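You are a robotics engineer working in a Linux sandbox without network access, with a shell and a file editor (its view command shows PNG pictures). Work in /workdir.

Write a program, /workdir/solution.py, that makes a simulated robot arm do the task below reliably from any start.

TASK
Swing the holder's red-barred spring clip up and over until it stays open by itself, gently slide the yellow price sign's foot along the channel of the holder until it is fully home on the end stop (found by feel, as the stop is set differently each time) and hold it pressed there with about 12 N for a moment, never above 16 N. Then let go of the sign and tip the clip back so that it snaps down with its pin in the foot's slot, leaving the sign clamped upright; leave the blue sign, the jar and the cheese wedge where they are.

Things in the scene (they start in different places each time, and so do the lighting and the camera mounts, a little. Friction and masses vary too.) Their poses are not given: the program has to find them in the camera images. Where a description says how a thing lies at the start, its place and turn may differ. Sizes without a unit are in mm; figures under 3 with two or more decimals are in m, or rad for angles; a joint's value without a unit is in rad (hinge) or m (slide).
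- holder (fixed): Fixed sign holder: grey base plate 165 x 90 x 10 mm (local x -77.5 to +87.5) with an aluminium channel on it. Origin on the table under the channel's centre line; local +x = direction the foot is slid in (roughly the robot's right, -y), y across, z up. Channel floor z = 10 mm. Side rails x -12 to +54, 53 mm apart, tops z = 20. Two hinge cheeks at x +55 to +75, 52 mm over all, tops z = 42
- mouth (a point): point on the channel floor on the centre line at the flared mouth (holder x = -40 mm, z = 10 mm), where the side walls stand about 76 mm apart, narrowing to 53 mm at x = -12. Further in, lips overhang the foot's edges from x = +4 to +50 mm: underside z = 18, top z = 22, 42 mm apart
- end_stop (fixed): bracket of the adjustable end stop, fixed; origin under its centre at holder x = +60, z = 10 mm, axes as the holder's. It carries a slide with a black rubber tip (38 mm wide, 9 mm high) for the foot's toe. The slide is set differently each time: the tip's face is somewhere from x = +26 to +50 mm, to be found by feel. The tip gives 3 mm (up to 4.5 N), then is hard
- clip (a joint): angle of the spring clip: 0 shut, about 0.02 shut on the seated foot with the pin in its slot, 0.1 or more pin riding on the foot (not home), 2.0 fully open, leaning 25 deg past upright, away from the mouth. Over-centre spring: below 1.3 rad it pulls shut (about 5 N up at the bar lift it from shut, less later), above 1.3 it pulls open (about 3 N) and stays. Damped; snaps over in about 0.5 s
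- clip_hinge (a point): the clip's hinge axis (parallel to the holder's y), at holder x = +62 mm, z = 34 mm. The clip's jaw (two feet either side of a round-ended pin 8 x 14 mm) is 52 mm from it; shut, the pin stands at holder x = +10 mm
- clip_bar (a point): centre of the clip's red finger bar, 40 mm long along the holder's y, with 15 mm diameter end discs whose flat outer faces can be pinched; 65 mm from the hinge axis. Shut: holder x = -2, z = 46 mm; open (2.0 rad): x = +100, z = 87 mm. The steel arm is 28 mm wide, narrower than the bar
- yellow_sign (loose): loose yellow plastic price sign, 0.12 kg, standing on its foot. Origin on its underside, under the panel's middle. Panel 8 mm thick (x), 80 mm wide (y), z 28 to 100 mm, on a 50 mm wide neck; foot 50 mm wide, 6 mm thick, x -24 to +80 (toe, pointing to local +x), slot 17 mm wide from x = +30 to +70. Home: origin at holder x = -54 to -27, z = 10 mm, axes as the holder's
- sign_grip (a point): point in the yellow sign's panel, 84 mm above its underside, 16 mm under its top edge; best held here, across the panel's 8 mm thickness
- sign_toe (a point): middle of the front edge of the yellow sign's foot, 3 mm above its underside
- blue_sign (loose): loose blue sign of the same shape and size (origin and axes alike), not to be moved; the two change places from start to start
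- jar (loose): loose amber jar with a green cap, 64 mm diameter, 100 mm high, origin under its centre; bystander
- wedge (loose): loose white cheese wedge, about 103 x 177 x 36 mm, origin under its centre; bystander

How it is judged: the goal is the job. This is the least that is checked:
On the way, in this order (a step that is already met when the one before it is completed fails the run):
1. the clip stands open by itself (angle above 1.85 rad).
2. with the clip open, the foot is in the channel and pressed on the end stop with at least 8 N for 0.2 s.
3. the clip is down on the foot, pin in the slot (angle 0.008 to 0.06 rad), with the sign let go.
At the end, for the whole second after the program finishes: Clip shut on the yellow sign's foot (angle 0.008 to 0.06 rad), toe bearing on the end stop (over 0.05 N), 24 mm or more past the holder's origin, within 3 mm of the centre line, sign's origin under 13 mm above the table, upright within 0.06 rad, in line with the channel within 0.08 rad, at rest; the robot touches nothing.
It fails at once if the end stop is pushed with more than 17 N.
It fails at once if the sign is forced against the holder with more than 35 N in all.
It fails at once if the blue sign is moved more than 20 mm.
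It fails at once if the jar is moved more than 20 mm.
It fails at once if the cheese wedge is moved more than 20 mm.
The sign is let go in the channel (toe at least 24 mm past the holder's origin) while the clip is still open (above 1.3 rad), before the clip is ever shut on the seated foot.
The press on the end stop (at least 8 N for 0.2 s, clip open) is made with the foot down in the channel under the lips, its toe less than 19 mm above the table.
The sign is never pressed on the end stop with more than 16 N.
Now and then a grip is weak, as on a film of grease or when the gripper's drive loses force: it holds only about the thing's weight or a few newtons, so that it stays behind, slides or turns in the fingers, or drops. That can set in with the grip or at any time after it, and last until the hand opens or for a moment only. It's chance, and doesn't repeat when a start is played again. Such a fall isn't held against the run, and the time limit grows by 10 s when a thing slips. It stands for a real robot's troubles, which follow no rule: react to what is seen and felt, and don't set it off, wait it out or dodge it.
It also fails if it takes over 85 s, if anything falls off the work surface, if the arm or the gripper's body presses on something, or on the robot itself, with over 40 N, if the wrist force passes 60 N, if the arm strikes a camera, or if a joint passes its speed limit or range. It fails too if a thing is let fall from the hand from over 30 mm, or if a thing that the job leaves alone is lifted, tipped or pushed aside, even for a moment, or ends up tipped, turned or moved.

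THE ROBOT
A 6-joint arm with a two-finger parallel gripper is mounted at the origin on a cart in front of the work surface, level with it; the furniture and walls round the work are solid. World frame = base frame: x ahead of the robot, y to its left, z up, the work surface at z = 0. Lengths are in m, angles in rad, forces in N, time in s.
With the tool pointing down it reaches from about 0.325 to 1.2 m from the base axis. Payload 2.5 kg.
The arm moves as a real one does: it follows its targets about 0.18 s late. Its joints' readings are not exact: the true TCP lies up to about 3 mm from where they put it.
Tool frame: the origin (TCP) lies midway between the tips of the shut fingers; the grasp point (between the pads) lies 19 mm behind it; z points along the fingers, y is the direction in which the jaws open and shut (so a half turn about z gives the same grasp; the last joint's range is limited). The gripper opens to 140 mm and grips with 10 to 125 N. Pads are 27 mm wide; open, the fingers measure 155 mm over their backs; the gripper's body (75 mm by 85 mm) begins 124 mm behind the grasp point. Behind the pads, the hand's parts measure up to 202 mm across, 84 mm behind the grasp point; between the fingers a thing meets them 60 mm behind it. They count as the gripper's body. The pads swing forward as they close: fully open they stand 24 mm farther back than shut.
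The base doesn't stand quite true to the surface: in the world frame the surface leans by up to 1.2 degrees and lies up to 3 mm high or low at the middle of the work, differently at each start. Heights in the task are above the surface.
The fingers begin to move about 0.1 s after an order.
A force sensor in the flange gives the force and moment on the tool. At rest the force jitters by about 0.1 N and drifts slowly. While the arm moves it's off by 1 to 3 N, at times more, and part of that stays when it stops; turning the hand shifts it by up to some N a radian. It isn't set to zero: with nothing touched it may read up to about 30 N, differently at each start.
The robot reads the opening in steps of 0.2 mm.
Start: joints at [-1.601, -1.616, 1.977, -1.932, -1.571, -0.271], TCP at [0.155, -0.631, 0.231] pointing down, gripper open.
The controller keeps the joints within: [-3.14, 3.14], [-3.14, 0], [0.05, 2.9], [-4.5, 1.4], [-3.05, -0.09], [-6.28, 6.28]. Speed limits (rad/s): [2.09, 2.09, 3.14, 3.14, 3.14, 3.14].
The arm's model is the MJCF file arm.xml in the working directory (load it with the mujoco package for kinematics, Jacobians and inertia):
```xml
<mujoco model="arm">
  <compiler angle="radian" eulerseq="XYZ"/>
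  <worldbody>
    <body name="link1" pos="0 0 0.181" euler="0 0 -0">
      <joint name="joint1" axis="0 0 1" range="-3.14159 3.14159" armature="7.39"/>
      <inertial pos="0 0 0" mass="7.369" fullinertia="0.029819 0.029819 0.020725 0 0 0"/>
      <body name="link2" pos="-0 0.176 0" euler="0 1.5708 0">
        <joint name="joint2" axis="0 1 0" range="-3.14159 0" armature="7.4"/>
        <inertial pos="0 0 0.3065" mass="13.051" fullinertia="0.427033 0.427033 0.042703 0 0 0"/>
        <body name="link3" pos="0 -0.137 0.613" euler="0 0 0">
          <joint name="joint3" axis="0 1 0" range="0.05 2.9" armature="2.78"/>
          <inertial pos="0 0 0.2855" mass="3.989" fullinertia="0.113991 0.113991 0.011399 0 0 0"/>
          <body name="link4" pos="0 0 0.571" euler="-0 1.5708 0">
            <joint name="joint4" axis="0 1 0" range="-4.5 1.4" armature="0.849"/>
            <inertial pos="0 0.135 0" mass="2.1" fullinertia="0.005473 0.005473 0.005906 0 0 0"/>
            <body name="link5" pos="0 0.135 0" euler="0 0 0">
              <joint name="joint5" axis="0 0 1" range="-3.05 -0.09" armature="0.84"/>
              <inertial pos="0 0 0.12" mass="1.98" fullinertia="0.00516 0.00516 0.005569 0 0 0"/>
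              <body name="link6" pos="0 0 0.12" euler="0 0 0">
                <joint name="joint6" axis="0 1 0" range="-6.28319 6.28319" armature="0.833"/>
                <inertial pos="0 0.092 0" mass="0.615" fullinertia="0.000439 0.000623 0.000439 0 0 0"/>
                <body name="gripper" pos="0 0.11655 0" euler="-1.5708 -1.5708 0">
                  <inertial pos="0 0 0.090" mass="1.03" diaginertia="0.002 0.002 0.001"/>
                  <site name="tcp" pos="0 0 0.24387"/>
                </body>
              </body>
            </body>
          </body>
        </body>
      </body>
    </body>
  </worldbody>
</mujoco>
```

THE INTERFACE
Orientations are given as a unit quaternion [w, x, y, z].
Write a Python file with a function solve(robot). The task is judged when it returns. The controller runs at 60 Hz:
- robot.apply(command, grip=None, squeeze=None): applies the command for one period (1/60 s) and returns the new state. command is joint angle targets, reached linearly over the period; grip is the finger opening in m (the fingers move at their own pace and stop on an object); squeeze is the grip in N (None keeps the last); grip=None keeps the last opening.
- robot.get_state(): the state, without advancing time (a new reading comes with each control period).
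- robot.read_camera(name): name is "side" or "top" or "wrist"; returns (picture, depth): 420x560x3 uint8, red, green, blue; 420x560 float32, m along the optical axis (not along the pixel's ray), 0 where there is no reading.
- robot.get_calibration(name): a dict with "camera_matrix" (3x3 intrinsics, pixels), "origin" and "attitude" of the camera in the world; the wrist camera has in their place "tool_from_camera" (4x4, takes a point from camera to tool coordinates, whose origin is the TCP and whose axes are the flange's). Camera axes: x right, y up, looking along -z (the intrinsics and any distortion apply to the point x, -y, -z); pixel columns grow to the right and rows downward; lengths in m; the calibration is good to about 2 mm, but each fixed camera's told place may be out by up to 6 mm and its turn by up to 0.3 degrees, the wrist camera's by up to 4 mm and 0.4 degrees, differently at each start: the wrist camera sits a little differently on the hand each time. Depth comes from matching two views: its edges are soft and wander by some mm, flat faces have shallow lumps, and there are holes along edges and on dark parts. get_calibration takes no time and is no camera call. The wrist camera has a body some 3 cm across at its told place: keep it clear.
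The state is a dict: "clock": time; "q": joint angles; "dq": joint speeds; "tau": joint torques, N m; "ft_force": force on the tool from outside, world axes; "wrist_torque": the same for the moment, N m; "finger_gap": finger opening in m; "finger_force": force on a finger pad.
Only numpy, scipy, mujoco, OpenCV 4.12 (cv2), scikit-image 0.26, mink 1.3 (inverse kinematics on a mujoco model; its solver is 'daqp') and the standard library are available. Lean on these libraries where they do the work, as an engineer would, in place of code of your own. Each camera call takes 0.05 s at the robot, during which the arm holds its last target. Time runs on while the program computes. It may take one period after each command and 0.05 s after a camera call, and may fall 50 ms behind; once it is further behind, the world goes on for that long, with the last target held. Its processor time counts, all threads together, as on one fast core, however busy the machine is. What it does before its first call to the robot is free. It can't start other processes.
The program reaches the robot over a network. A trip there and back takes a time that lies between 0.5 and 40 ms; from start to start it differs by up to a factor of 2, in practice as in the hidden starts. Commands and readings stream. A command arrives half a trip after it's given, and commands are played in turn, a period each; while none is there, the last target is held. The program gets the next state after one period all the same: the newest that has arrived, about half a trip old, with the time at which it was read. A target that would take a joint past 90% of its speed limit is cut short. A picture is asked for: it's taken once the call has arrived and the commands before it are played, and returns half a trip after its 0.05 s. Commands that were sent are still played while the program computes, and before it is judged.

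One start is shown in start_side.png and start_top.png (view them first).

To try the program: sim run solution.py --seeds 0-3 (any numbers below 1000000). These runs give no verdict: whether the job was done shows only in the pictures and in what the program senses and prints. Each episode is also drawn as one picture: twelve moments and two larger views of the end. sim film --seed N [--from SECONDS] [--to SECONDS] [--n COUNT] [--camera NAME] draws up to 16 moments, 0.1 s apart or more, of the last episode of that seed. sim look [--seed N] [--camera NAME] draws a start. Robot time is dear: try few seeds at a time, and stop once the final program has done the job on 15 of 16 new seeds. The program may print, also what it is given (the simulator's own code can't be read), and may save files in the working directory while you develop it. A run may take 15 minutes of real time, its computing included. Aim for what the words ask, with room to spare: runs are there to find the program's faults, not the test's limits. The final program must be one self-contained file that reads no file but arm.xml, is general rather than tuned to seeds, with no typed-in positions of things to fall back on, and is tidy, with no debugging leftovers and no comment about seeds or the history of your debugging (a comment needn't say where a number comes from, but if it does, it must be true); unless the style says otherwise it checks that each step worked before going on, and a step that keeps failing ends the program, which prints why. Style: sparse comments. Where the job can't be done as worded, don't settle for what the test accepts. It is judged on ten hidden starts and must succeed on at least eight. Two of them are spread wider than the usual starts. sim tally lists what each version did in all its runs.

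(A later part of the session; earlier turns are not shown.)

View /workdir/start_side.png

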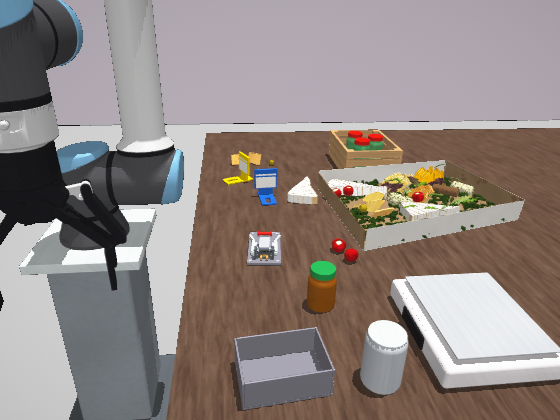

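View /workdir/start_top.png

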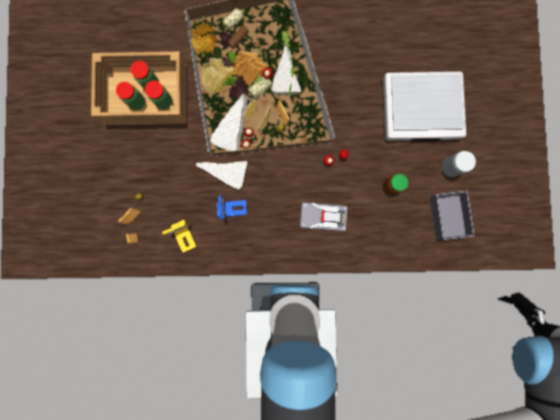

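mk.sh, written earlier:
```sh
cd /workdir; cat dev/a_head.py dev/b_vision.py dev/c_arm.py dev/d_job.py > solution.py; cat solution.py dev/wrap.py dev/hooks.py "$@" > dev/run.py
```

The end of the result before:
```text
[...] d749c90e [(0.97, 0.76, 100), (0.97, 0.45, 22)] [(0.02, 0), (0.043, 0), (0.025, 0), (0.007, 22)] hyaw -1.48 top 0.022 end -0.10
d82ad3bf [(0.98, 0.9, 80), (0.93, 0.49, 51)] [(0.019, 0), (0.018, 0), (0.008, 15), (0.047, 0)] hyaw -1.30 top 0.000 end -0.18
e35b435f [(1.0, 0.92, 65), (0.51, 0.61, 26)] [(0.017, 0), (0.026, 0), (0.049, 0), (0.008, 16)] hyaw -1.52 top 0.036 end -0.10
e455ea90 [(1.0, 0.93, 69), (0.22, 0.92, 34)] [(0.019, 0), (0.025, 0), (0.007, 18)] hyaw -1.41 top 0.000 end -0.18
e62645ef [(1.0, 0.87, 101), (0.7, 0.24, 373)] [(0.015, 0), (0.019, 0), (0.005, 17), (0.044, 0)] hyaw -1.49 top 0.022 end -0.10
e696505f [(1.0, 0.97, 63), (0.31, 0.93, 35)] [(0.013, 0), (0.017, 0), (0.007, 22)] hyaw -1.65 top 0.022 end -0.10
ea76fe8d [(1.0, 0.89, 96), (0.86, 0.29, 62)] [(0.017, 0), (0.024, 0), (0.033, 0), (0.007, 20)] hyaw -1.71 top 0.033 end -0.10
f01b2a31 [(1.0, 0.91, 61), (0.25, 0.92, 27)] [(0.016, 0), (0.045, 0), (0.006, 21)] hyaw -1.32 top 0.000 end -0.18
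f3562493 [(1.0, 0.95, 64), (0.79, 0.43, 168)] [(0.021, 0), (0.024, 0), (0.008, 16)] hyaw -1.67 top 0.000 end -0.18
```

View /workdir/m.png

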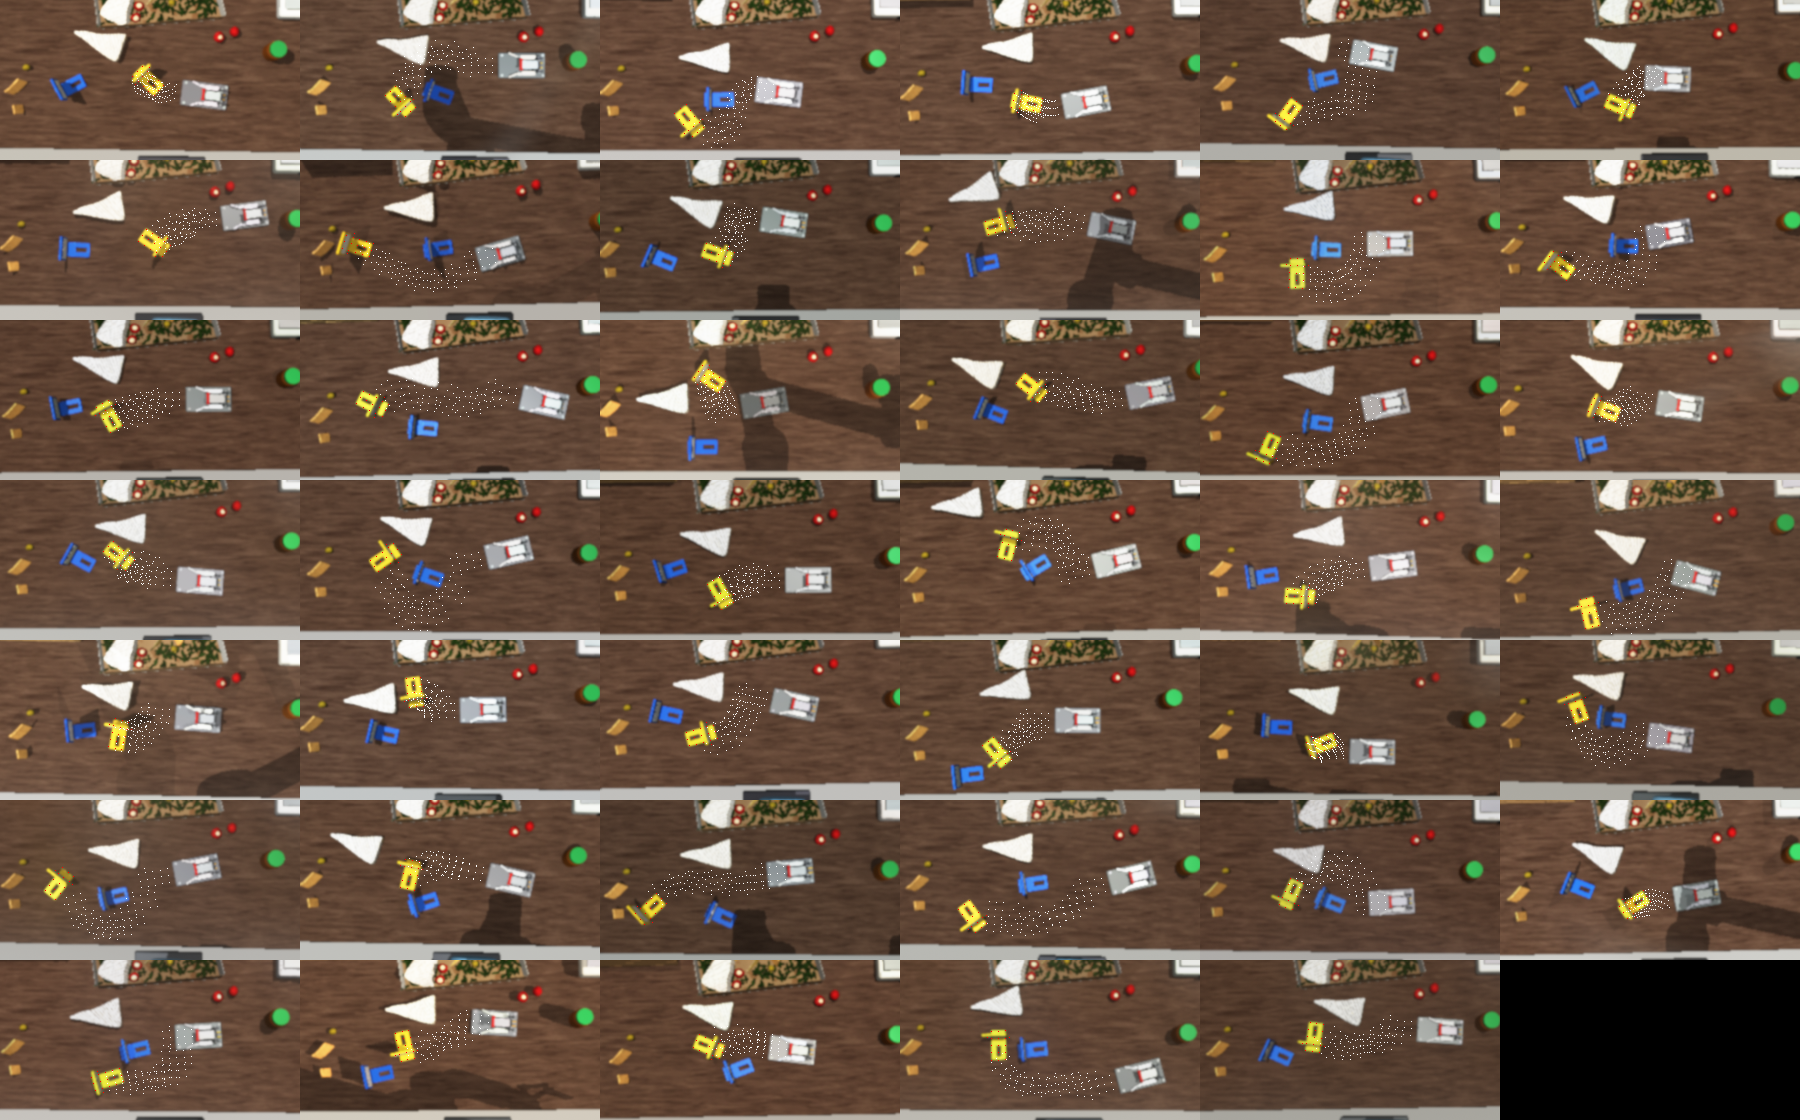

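```bash
cd /workdir; python - <<'E'
import sys; sys.path.insert(0,'dev'); from sub import sub
sub('dev/b_vision.py',("""    tall = np.abs(view.heights(table) - 0.09) < 0.035
    for blob in blobs(tall & ndimage.binary_dilation(view.yellow, iterations=2), 3, 20):""","""    height = view.heights(table)
    tall = (height > 0.055) & (height < 0.125) & ndimage.binary_dilation(view.yellow, iterations=2)
    for blob in blobs(tall, 3, 12):"""),
("filled = view.yellow[view.cover(transform(sign, FOOT))].mean()","filled = (view.yellow & (height < 0.028))[view.cover(transform(sign, FOOT))].mean()"),
("filled > 0.4","filled > 0.35"))
E
sh dev/mk.sh; python dev/t13.py | cut -c1-50 | paste - - ; python dev/t9.py | grep wrist | sed 's/.*\(\[[0-9. ]* n=[0-9]*\] rough[^t]*\).*/\1/' | paste - - -
```

```text
054eb409 [(1.0, 0.77, 58), (0.36, 0.26, 31)] [(0.0	069ccd57 [(1.0, 0.77, 76), (0.31, 0.16, 36)] [(0.0
09a15158 [(0.99, 0.78, 56), (0.35, 0.22, 17)] [(0.	0e2e337c [(1.0, 0.79, 78), (0.38, 0.21, 12)] [(0.0
116c9827 [(0.99, 0.71, 102), (0.37, 0.22, 36)] [(0	1fbd0167 [(0.99, 0.78, 77), (0.79, 0.54, 33)] [(0.
288b4ce6 [(1.0, 0.84, 39), (0.71, 0.24, 12)] [(0.0	34d94ad2 [(0.88, 0.68, 94), (0.17, 0.01, 78)] [(0.
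407bce2c [(1.0, 0.77, 81), (0.45, 0.57, 13)] [(0.0	48fcd384 [(0.99, 0.72, 72), (0.8, 0.24, 84)] [(0.0
4ac93f6c [(0.99, 0.8, 42), (0.39, 0.46, 33)] [(0.0	54772438 [(0.96, 0.72, 102), (0.32, 0.18, 16)] [(0
5bbf0545 [(1.0, 0.77, 77), (0.32, 0.16, 28)] [(0.0	61dc3fb7 [(0.95, 0.66, 115), (0.32, 0.18, 15)] [(0
6cce21a9 [(0.99, 0.73, 106), (1.0, 0.34, 44)] [(0.	6e524193 [(1.0, 0.74, 90), (0.84, 0.22, 39)] [(0.0
7275e59e [(0.97, 0.73, 91), (0.52, 0.43, 15)] [(0.	73eecdcc [(0.99, 0.74, 90), (0.4, 0.43, 28)] [(0.0
75a93848 [(1.0, 0.74, 77), (0.84, 0.21, 38)] [(0.0	8534205f [(0.99, 0.77, 70), (0.34, 0.42, 12)] [(0.
86694471 [(1.0, 0.82, 47), (0.89, 0.4, 12)] [(0.01	94982886 [(0.99, 0.82, 55), (0.41, 0.38, 23)] [(0.
9af560fb [(0.99, 0.7, 97), (0.78, 0.45, 248)] [(0.	9bd6a048 [(0.99, 0.84, 33), (0.44, 0.35, 18)] [(0.
9d9a4ec5 [(0.99, 0.8, 12), (0.98, 0.8, 34)] [(0.01	9e95cb51 [(1.0, 0.75, 79), (0.35, 0.29, 13)] [(0.0
a953c3dc [(1.0, 0.75, 87), (0.83, 0.3, 64)] [(0.01	b1347888 [(0.99, 0.82, 75), (0.83, 0.51, 83)] [(0.
c1b829df [(1.0, 0.75, 75), (0.26, 0.09, 28)] [(0.0	c255dd6d [(0.99, 0.73, 91), (0.34, 0.2, 23)] [(0.0
d08aeb60 [(1.0, 0.73, 89), (0.57, 0.13, 106)] [(0.	d3bc840e [(0.99, 0.85, 32), (0.76, 0.35, 90)] [(0.
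d749c90e [(0.97, 0.71, 100), (0.97, 0.45, 22)] [(0	d82ad3bf [(0.98, 0.79, 80), (0.93, 0.49, 51)] [(0.
e35b435f [(1.0, 0.77, 65), (0.51, 0.49, 26)] [(0.0	e455ea90 [(1.0, 0.76, 69), (0.3, 0.16, 14)] [(0.01
e62645ef [(1.0, 0.74, 101), (0.7, 0.21, 431)] [(0.	e696505f [(1.0, 0.84, 63), (0.95, 0.2, 161)] [(0.0
ea76fe8d [(1.0, 0.73, 96), (0.86, 0.28, 62)] [(0.0	f01b2a31 [(1.0, 0.84, 61), (0.68, 0.45, 15)] [(0.0
f3562493 [(1.0, 0.82, 64), (0.79, 0.43, 168)] [(0.	
[1.00 0.72 n=1361] rough [ 0.6  1.4 -1. ] 	[1.00 0.63 n=1451] rough [ -0.1   0.3 -10.9] 	[1.00 0.66 n=1338] rough [ -0.2  -0.2 -11. ] 
[1.00 0.72 n=1216] rough [-0.2  1.5 -1. ] 	[1.00 0.70 n=1376] rough [ 0.5  1.7 -0.8] 	[0.81 0.48 n=2430] rough [-17.5   1.1  -2.4] 
[0.82 0.48 n=2396] rough [-17.5   0.8  -2.3] 	[0.99 0.74 n=1381] rough [ 0.4  0.7 -0.8] 	[1.00 0.72 n=1224] rough [-0.1  1.2 -0.7] 
[0.87 0.49 n=2311] rough [-15.8   1.5  -2.4] 	[1.00 0.69 n=1424] rough [ 0.5  1.2 -0.9] 	[1.00 0.71 n=1384] rough [ 0.6  1.3 -1. ] 
[1.00 0.71 n=1363] rough [ 0.3  0.9 -1. ] 	[1.00 0.71 n=1301] rough [-0.2  1.4 -1.1] 	[1.00 0.71 n=1218] rough [-0.5  1.6 -0.9] 
[1.00 0.70 n=1373] rough [ 0.7  1.6 -0.8] 	[1.00 0.72 n=1297] rough [ 0.4  1.4 -1. ] 	[0.82 0.44 n=1698] rough [-19.7   2.5  -1.5] 
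[0.96 0.71 n=1308] rough [ 0.9  1.4 -1. ] 	[1.00 0.69 n=1312] rough [ 0.3  1.4 -1.1] 	[0.70 0.06 n=27] rough [ 0.6  1.8 -0.9] 
[1.00 0.71 n=1282] rough [-0.4  1.4 -0.9]
```

```bash
cd /workdir; python - <<'E'
import sys; sys.path.insert(0,'dev'); from sub import sub
sub('dev/b_vision.py',
("""filled = (view.yellow & (height < 0.028))[view.cover(transform(sign, FOOT))].mean()
""","""filled = view.yellow[view.cover(transform(sign, FOOT))].mean()
        ridge = tall[view.cover(transform(sign, corners_of(SIGN)[0, 1::2]))].mean()
"""),
("filled > 0.35","filled > 0.4"),("(explained + filled, sign)","(explained + filled + ridge, sign)"))
E
sh dev/mk.sh; sed -i 's/round(float(filled),2),len(panel)/round(float(filled),2),round(float(ridge),2)/; s/-a\[0\]-a\[1\])\[:2\]/-sum(a)*(a[0]>.6)*(a[1]>.4))[:2]/' dev/t13.py; python dev/t13.py | cut -c1-50 | paste - - ; python dev/t9.py | grep wrist | sed 's/.*\(rough[^t]*\).*/\1/' | paste - - - - -
```

```text
054eb409 [(1.0, 0.92, 0.63), (0.29, 0.14, 0.09)] [	069ccd57 [(1.0, 0.93, 0.73), (0.16, 0.24, 0.0)] [(
09a15158 [(0.99, 0.94, 0.51), (0.35, 0.1, 0.06)] [	0e2e337c [(1.0, 0.9, 0.64), (0.24, 0.22, 0.12)] [(
116c9827 [(0.99, 0.87, 0.88), (0.06, 0.01, 0.21)] 	1fbd0167 [(0.99, 0.96, 0.66), (0.79, 0.63, 0.25)] 
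288b4ce6 [(1.0, 0.95, 0.43), (0.31, 0.24, 0.0)] [(	34d94ad2 [(0.88, 0.69, 0.62), (0.17, 0.01, 0.51)] 
407bce2c [(1.0, 0.92, 0.82), (0.2, 0.22, 0.08)] [(	48fcd384 [(0.99, 0.8, 0.73), (0.8, 0.24, 0.54)] [(
4ac93f6c [(0.99, 0.92, 0.45), (0.17, 0.21, 0.09)] 	54772438 [(0.96, 0.81, 0.84), (0.28, 0.13, 0.19)] 
5bbf0545 [(1.0, 0.92, 0.86), (0.32, 0.92, 0.01)] [	61dc3fb7 [(0.95, 0.79, 0.72), (0.23, 0.21, 0.11)] 
6cce21a9 [(0.99, 0.84, 0.77), (1.0, 0.34, 0.11)] [	6e524193 [(1.0, 0.89, 0.84), (0.15, 0.05, 0.21)] [
7275e59e [(0.97, 0.83, 0.8), (0.4, 0.36, 0.0)] [(0	73eecdcc [(0.99, 0.85, 0.82), (0.31, 0.2, 0.01)] [
75a93848 [(1.0, 0.87, 0.77), (0.45, 0.29, 0.41)] [	8534205f [(0.99, 0.92, 0.77), (0.31, 0.45, 0.11)] 
86694471 [(1.0, 0.95, 0.58), (0.89, 0.41, 0.0)] [(	94982886 [(0.99, 0.94, 0.58), (0.15, 0.11, 0.09)] 
9af560fb [(0.99, 0.85, 0.82), (0.78, 0.45, 0.56)] 	9bd6a048 [(0.99, 0.95, 0.49), (0.16, 0.17, 0.06)] 
9d9a4ec5 [(0.98, 0.92, 0.58), (0.99, 0.91, 0.39)] 	9e95cb51 [(1.0, 0.88, 0.81), (0.17, 0.13, 0.16)] [
a953c3dc [(1.0, 0.88, 0.65), (0.91, 0.18, 0.02)] [	b1347888 [(0.99, 0.96, 0.74), (0.83, 0.51, 0.07)] 
c1b829df [(1.0, 0.91, 0.81), (0.26, 0.96, 0.0)] [(	c255dd6d [(0.99, 0.85, 0.68), (0.34, 0.96, 0.0)] [
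d08aeb60 [(1.0, 0.85, 0.91), (0.14, 0.02, 0.18)] [	d3bc840e [(0.99, 0.93, 0.38), (0.76, 0.36, 0.0)] [
d749c90e [(0.97, 0.76, 0.9), (0.97, 0.45, 0.04)] [	d82ad3bf [(0.98, 0.9, 0.85), (0.93, 0.49, 0.03)] [
e35b435f [(1.0, 0.92, 0.79), (0.5, 0.49, 0.05)] [(	e455ea90 [(1.0, 0.93, 0.77), (0.24, 0.09, 0.0)] [(
e62645ef [(1.0, 0.87, 0.66), (0.7, 0.21, 0.66)] [(	e696505f [(1.0, 0.97, 0.74), (0.42, 0.11, 0.07)] [
ea76fe8d [(1.0, 0.89, 0.65), (0.61, 0.49, 0.0)] [(	f01b2a31 [(1.0, 0.91, 0.64), (0.68, 0.45, 0.06)] [
f3562493 [(1.0, 0.95, 0.74), (0.79, 0.43, 0.65)] [	
rough [ 0.6  1.4 -1. ] 	rough [ -0.1   0.3 -10.9] 	rough [ -0.2  -0.2 -11. ] 	rough [-0.2  1.5 -1. ] 	rough [ 0.5  1.7 -0.8] 
rough [-17.5   1.1  -2.4] 	rough [-17.5   0.8  -2.3] 	rough [ 0.4  0.7 -0.8] 	rough [-0.1  1.2 -0.7] 	rough [-15.8   1.5  -2.4] 
rough [ 0.5  1.2 -0.9] 	rough [ 0.6  1.3 -1. ] 	rough [ 0.3  0.9 -1. ] 	rough [-0.2  1.4 -1.1] 	rough [-0.5  1.6 -0.9] 
rough [ 0.7  1.6 -0.8] 	rough [ 0.4  1.4 -1. ] 	rough [-19.7   2.5  -1.5] 	rough [ 0.9  1.4 -1. ] 	rough [ 0.3  1.4 -1.1] 
rough [ 0.6  1.8 -0.9] 	rough [-0.4  1.4 -0.9] 			
<string>:215: RuntimeWarning: Mean of empty slice.
numpy/_core/_methods.py:144: RuntimeWarning: invalid value encountered in scalar divide
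  ret = ret.dtype.type(ret / rcount)
```

```bash
cd /workdir; python - <<'E'
import sys; sys.path.insert(0,'dev'); from sub import sub
sub('dev/b_vision.py',
("view.yellow[view.cover(transform(sign, FOOT))].mean()","view.share(view.yellow, transform(sign, FOOT))"),
("tall[view.cover(transform(sign, corners_of(SIGN)[0, 1::2]))].mean()","view.share(tall, transform(sign, corners_of(SIGN)[0, 1::2]))"),
("""    def table(self):""","""    def share(self, mask, points):
        region = self.cover(points)
        return mask[region].sum() / max(region.sum(), 1)

    def table(self):"""))
E
sh dev/mk.sh; python dev/t13.py | wc -l; sim run solution.py --seeds 500-507 | grep -v drawn
```

```text
41
seed 500: ran (49.76 s, 0.38 s of it while the program computed)
  peaks (forces smoothed over 0.04 s; joint_speed as a share of its limit): {'wrist_N': 11.84, 'joint_speed': 0.64}
  printed:
    Pressed on the end stop with 11.7 N, 11.8 N at most.
    Done: clip at 0.031 rad, toe 36.9 mm past the holder's origin.
seed 501: ran (44.21 s, 0.19 s of it while the program computed)
  peaks (forces smoothed over 0.04 s; joint_speed as a share of its limit): {'wrist_N': 11.69, 'joint_speed': 0.77}
  printed:
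    Pressed on the end stop with 11.5 N, 11.7 N at most.
    Done: clip at 0.031 rad, toe 29.9 mm past the holder's origin.
seed 502: ran (44.13 s, 0.23 s of it while the program computed)
  peaks (forces smoothed over 0.04 s; joint_speed as a share of its limit): {'wrist_N': 11.81, 'joint_speed': 0.65}
  printed:
    Pressed on the end stop with 11.6 N, 11.8 N at most.
    Done: clip at 0.029 rad, toe 41.2 mm past the holder's origin.
seed 503: ran (56.13 s, 0.34 s of it while the program computed)
  peaks (forces smoothed over 0.04 s; joint_speed as a share of its limit): {'wrist_N': 15.25, 'joint_speed': 0.65}
  printed:
    20.0 s, seat_sign: the fingers have no firm hold on the sign
    Pressed on the end stop with 11.9 N, 12.8 N at most.
    Done: clip at 0.028 rad, toe 48.6 mm past the holder's origin.
seed 504: ran (47.63 s, 0.24 s of it while the program computed)
  peaks (forces smoothed over 0.04 s; joint_speed as a share of its limit): {'wrist_N': 13.46, 'joint_speed': 0.56}
  printed:
    Pressed on the end stop with 11.9 N, 12.6 N at most.
    Done: clip at 0.031 rad, toe 43.5 mm past the holder's origin.
seed 505: ran (48.39 s, 0.44 s of it while the program computed)
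  peaks (forces smoothed over 0.04 s; joint_speed as a share of its limit): {'wrist_N': 11.83, 'joint_speed': 0.56}
  printed:
    Pressed on the end stop with 11.3 N, 11.8 N at most.
    Done: clip at 0.036 rad, toe 35.2 mm past the holder's origin.
seed 506: ran (47.73 s, 0.23 s of it while the program computed)
  peaks (forces smoothed over 0.04 s; joint_speed as a share of its limit): {'wrist_N': 14.42, 'joint_speed': 0.81}
  printed:
    Pressed on the end stop with 11.3 N, 11.6 N at most.
    Done: clip at 0.026 rad, toe 39.2 mm past the holder's origin.
seed 507: ran (47.0 s, 0.34 s of it while the program computed)
  peaks (forces smoothed over 0.04 s; joint_speed as a share of its limit): {'wrist_N': 12.94, 'joint_speed': 0.74}
  printed:
    Pressed on the end stop with 11.8 N, 12.1 N at most.
    Done: clip at 0.029 rad, toe 38.3 mm past the holder's origin.
8 run
```

```bash
cd /workdir; sim run solution.py --seeds 508-515 | grep -v drawn; ls pics | grep _5[01] | tr '\n' ' '
```

```text
seed 508: ran (45.05 s, 0.37 s of it while the program computed)
  peaks (forces smoothed over 0.04 s; joint_speed as a share of its limit): {'wrist_N': 14.48, 'joint_speed': 0.69}
  printed:
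    Pressed on the end stop with 11.5 N, 11.7 N at most.
    Done: clip at 0.036 rad, toe 36.5 mm past the holder's origin.
seed 509: ran (45.17 s, 0.18 s of it while the program computed)
  peaks (forces smoothed over 0.04 s; joint_speed as a share of its limit): {'wrist_N': 12.23, 'joint_speed': 0.75}
  printed:
    Pressed on the end stop with 11.5 N, 11.6 N at most.
    Done: clip at 0.032 rad, toe 30.2 mm past the holder's origin.
seed 510: ran (43.13 s, 0.23 s of it while the program computed)
  peaks (forces smoothed over 0.04 s; joint_speed as a share of its limit): {'wrist_N': 12.39, 'joint_speed': 0.66}
  printed:
    Pressed on the end stop with 11.3 N, 11.6 N at most.
    Done: clip at 0.025 rad, toe 35.8 mm past the holder's origin.
seed 511: ran (52.03 s, 0.31 s of it while the program computed)
  peaks (forces smoothed over 0.04 s; joint_speed as a share of its limit): {'wrist_N': 15.11, 'joint_speed': 0.66}
  printed:
    20.7 s, seat_sign: the fingers have no firm hold on the sign
    Pressed on the end stop with 11.6 N, 11.6 N at most.
    Done: clip at 0.029 rad, toe 30.0 mm past the holder's origin.
seed 512: ran (44.93 s, 0.12 s of it while the program computed)
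  peaks (forces smoothed over 0.04 s; joint_speed as a share of its limit): {'wrist_N': 15.17, 'joint_speed': 0.75}
  printed:
    Pressed on the end stop with 11.8 N, 11.9 N at most.
    Done: clip at 0.030 rad, toe 29.5 mm past the holder's origin.
seed 513: ran (45.24 s, 0.16 s of it while the program computed)
  peaks (forces smoothed over 0.04 s; joint_speed as a share of its limit): {'wrist_N': 12.61, 'joint_speed': 0.65}
  printed:
    Pressed on the end stop with 11.4 N, 11.7 N at most.
    Done: clip at 0.030 rad, toe 42.9 mm past the holder's origin.
seed 514: ran (46.71 s, 0.23 s of it while the program computed)
  peaks (forces smoothed over 0.04 s; joint_speed as a share of its limit): {'wrist_N': 12.22, 'joint_speed': 0.64}
  printed:
    Pressed on the end stop with 11.5 N, 11.7 N at most.
    Done: clip at 0.031 rad, toe 39.2 mm past the holder's origin.
seed 515: ran (48.58 s, 0.07 s of it while the program computed)
  peaks (forces smoothed over 0.04 s; joint_speed as a share of its limit): {'wrist_N': 13.36, 'joint_speed': 0.53}
  printed:
    Pressed on the end stop with 11.5 N, 13.2 N at most.
    Done: clip at 0.031 rad, toe 43.5 mm past the holder's origin.
8 run
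film_85_500.png film_85_501.png film_85_502.png film_85_503.png film_85_504.png film_85_505.png film_85_506.png film_85_507.png film_93_508.png film_93_509.png film_93_510.png film_93_511.png film_93_512.png film_93_513.png film_93_514.png film_93_515.png look_50.png look_51.png
```

```bash
cd /workdir; python - <<'E'
import cv2,numpy as np,glob,subprocess
W=[];T=[]
def cen(m):
    n,l,st,c=cv2.connectedComponentsWithStats(cv2.morphologyEx(m.astype(np.uint8),cv2.MORPH_CLOSE,np.ones((3,3)))); i=1+np.argmax(st[1:,4]); return c[i]
for s in range(500,516):
    f=cv2.imread(glob.glob(f'pics/film_*_{s}.png')[0]); W.append(f[790:1020,150:450])
    p=subprocess.run(f'sim film --seed {s} --from 0 --to 0.1 --n 1 --camera top',shell=True,capture_output=True,text=True).stdout.split()[-1]
    a=cv2.imread(p); e=f[675:,600:]
    if s==500: print(a.shape,e.shape)
    a=cv2.resize(a[:a.shape[0],:a.shape[0]*4//3],(600,450)); T.append(np.vstack([a[150:290,130:470],e[150:290,130:470]]))
cv2.imwrite('m.png',np.vstack([np.hstack(W[i:i+4]) for i in range(0,16,4)])); cv2.imwrite('m2.png',np.vstack([np.hstack(T[i:i+4]) for i in range(0,16,4)]))
E
sim film --seed 503 --from 17 --to 25 --n 8 --camera wrist; sim film --seed 511 --from 17 --to 25 --n 8 --camera wrist; sim tally solution.py | tail -12
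```

View /workdir/m.png

View /workdir/m2.png

```text
(450, 1200, 3) (450, 600, 3)
picture: /workdir/pics/part_18_503.png
picture: /workdir/pics/part_19_511.png
version 6, dev/run.py: 6 runs, on seeds 7-12; peak wrist force 61 N, highest fall 0 mm, largest shift of a thing to be left alone 0 mm
version 7, dev/run_carry.py: 1 runs, on seeds 13; peak wrist force 14 N, highest fall 0 mm, largest shift of a thing to be left alone 0 mm
version 8, dev/run_over.py: 1 runs, on seeds 9; peak wrist force 15 N, highest fall 0 mm, largest shift of a thing to be left alone 0 mm
version 9, dev/run_press.py: 1 runs, on seeds 11; peak wrist force 17 N, highest fall 0 mm, largest shift of a thing to be left alone 0 mm
version 10, dev/run_bar.py: 1 runs, on seeds 143; peak wrist force 12 N, highest fall 0 mm, largest shift of a thing to be left alone 0 mm
version 11, dev/run_edge.py: 1 runs, on seeds 110; peak wrist force 15 N, highest fall 29 mm, largest shift of a thing to be left alone 0 mm
version 12, dev/run_slide.py: 1 runs, on seeds 134; peak wrist force 14 N, highest fall 0 mm, largest shift of a thing to be left alone 0 mm
version 13, solution.py: 6 runs, on seeds 200-205; peak wrist force 15 N, highest fall 0 mm, largest shift of a thing to be left alone 0 mm
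version 14, dev/run.py: 1 runs, on seeds 203; peak wrist force 2 N, highest fall 0 mm, largest shift of a thing to be left alone 0 mm
version 15, solution.py: 8 runs, on seeds 300-307; peak wrist force 14 N, highest fall 0 mm, largest shift of a thing to be left alone 0 mm
version 16, dev/probe2.py: 41 runs, on seeds 301,400-439; peak wrist force 0 N, highest fall 0 mm, largest shift of a thing to be left alone 0 mm
version 17, solution.py as it stands: 16 runs, on seeds 500-515; peak wrist force 15 N, highest fall 0 mm, largest shift of a thing to be left alone 0 mm
```

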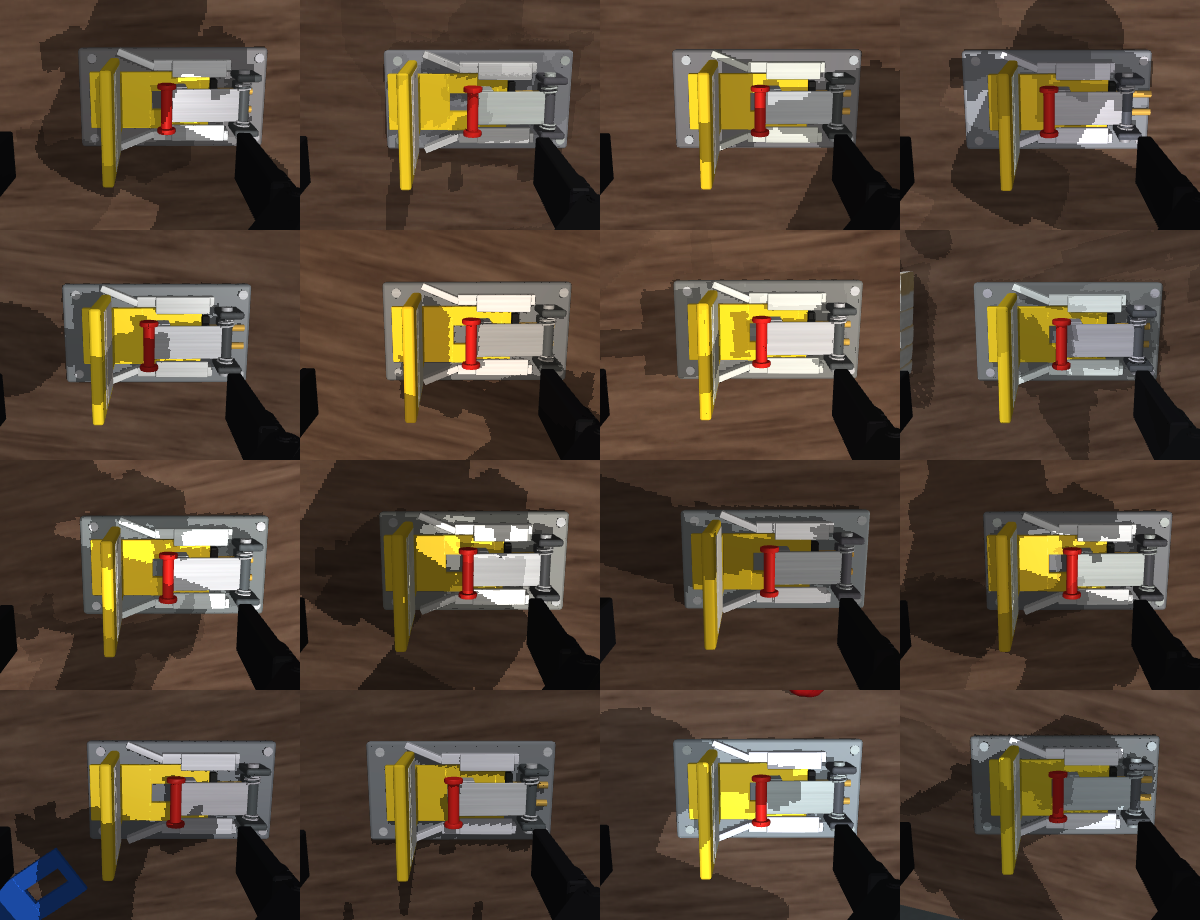

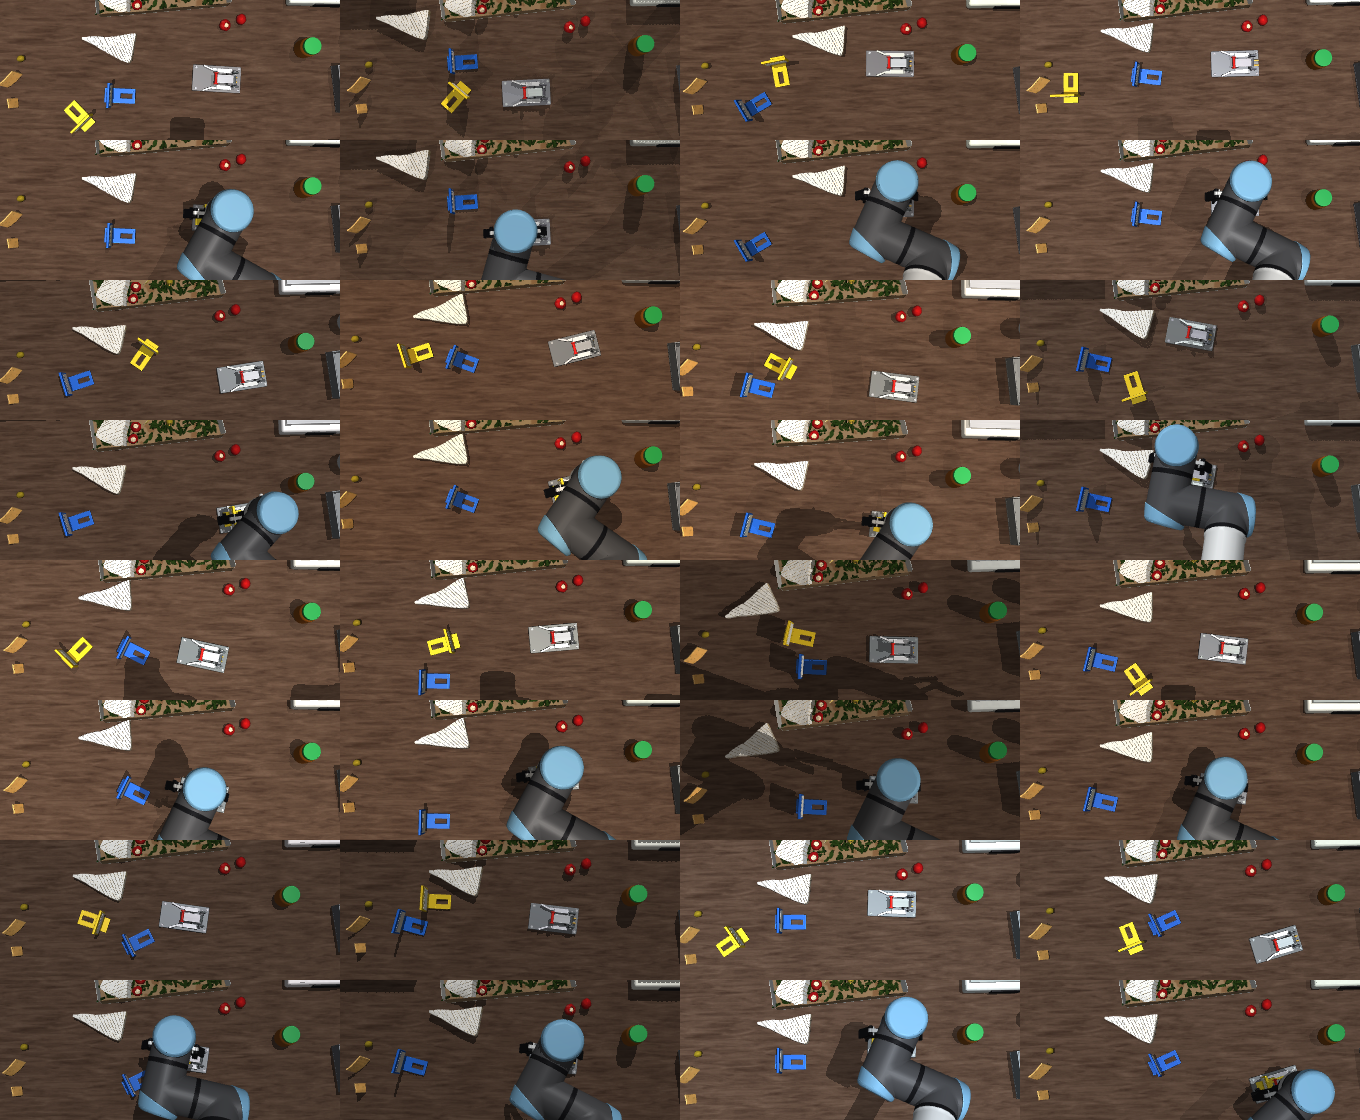

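```bash
cd /workdir; python -c "
import cv2,numpy as np
cv2.imwrite('m.png',np.vstack([cv2.imread('pics/part_18_503.png'),cv2.imread('pics/part_19_511.png')]))"; sim tally | head -8; grep -n -i -E "seed|debug|mark\(|pickle|open\(" solution.py; awk 'length>120' solution.py | wc -l; wc -l solution.py
```

View /workdir/m.png

```text
versions 1-5: 9 runs
version 6, dev/run.py: 6 runs, on seeds 7-12; peak wrist force 61 N, highest fall 0 mm, largest shift of a thing to be left alone 0 mm
version 7, dev/run_carry.py: 1 runs, on seeds 13; peak wrist force 14 N, highest fall 0 mm, largest shift of a thing to be left alone 0 mm
version 8, dev/run_over.py: 1 runs, on seeds 9; peak wrist force 15 N, highest fall 0 mm, largest shift of a thing to be left alone 0 mm
version 9, dev/run_press.py: 1 runs, on seeds 11; peak wrist force 17 N, highest fall 0 mm, largest shift of a thing to be left alone 0 mm
version 10, dev/run_bar.py: 1 runs, on seeds 143; peak wrist force 12 N, highest fall 0 mm, largest shift of a thing to be left alone 0 mm
version 11, dev/run_edge.py: 1 runs, on seeds 110; peak wrist force 15 N, highest fall 29 mm, largest shift of a thing to be left alone 0 mm
version 12, dev/run_slide.py: 1 runs, on seeds 134; peak wrist force 14 N, highest fall 0 mm, largest shift of a thing to be left alone 0 mm
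0
823 solution.py
```

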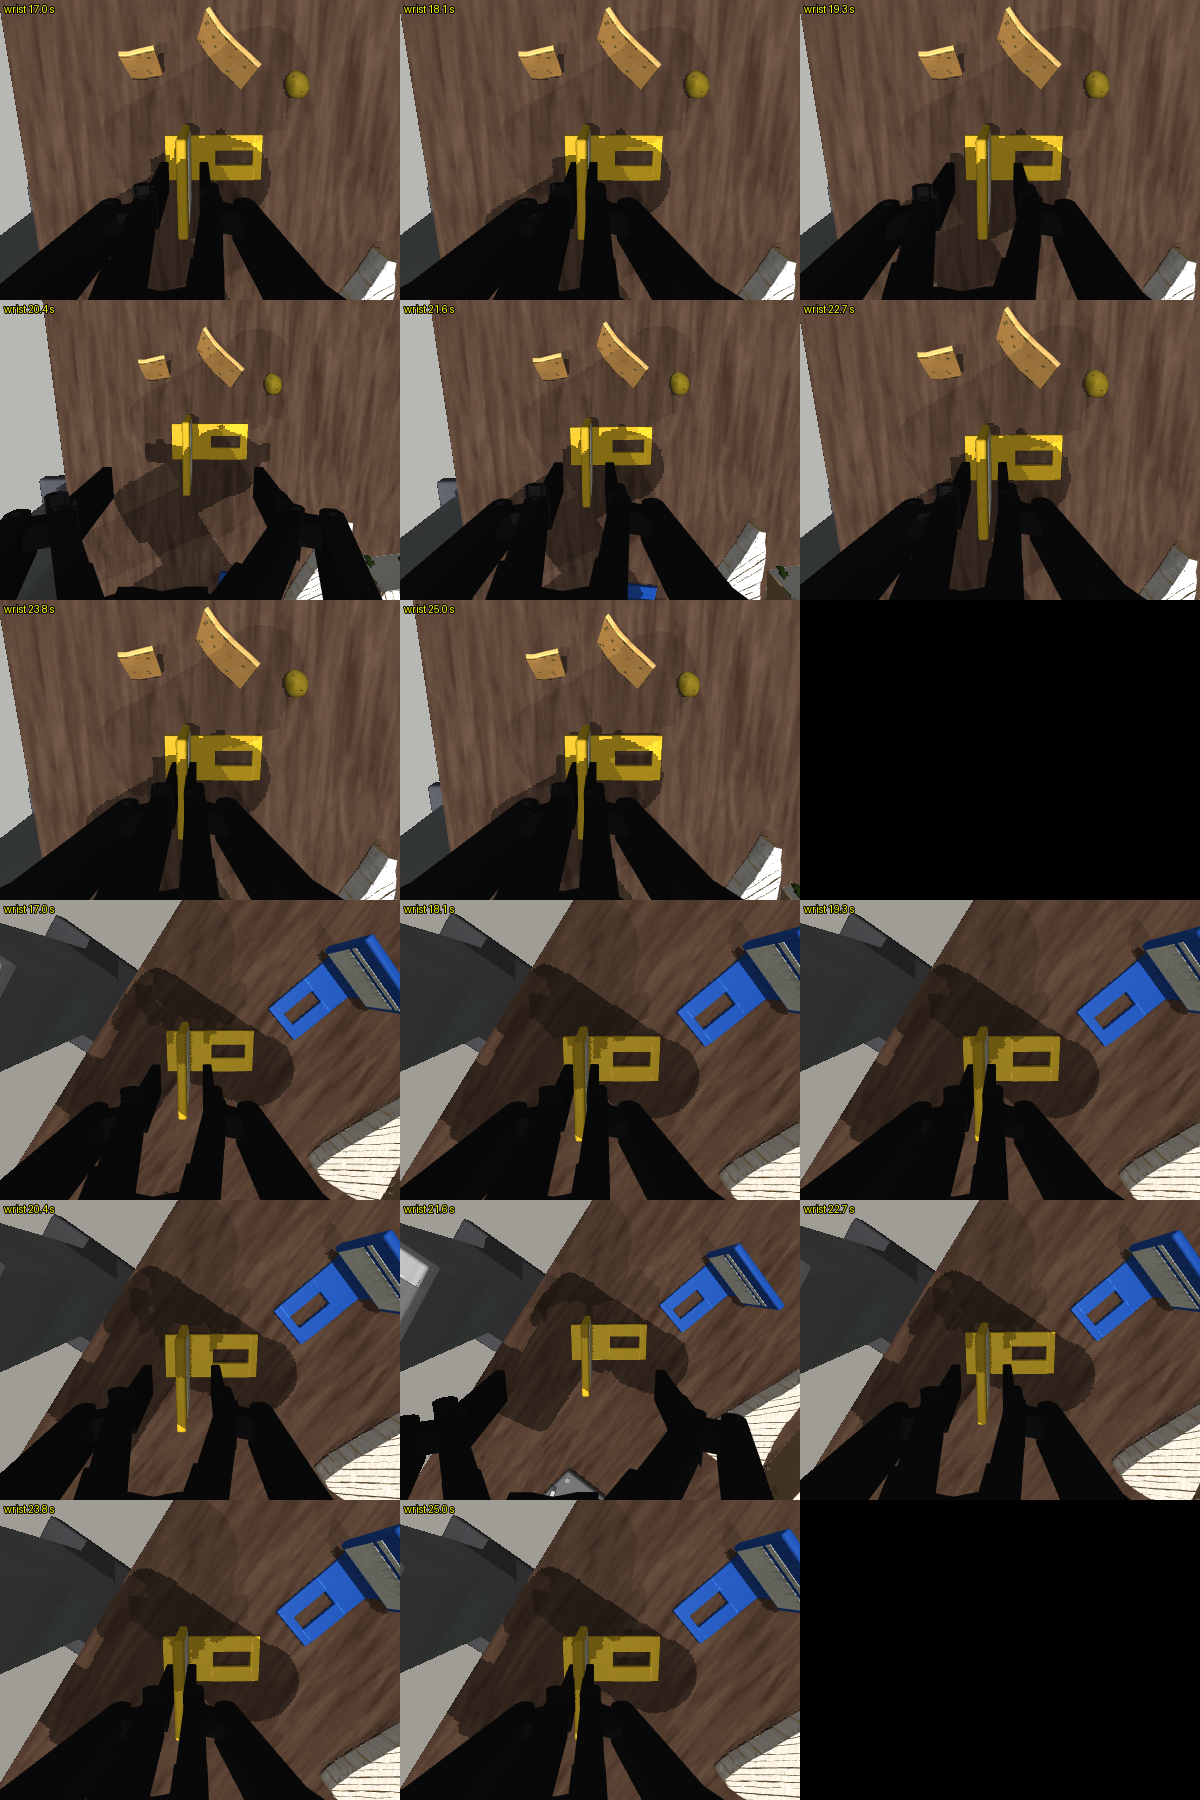

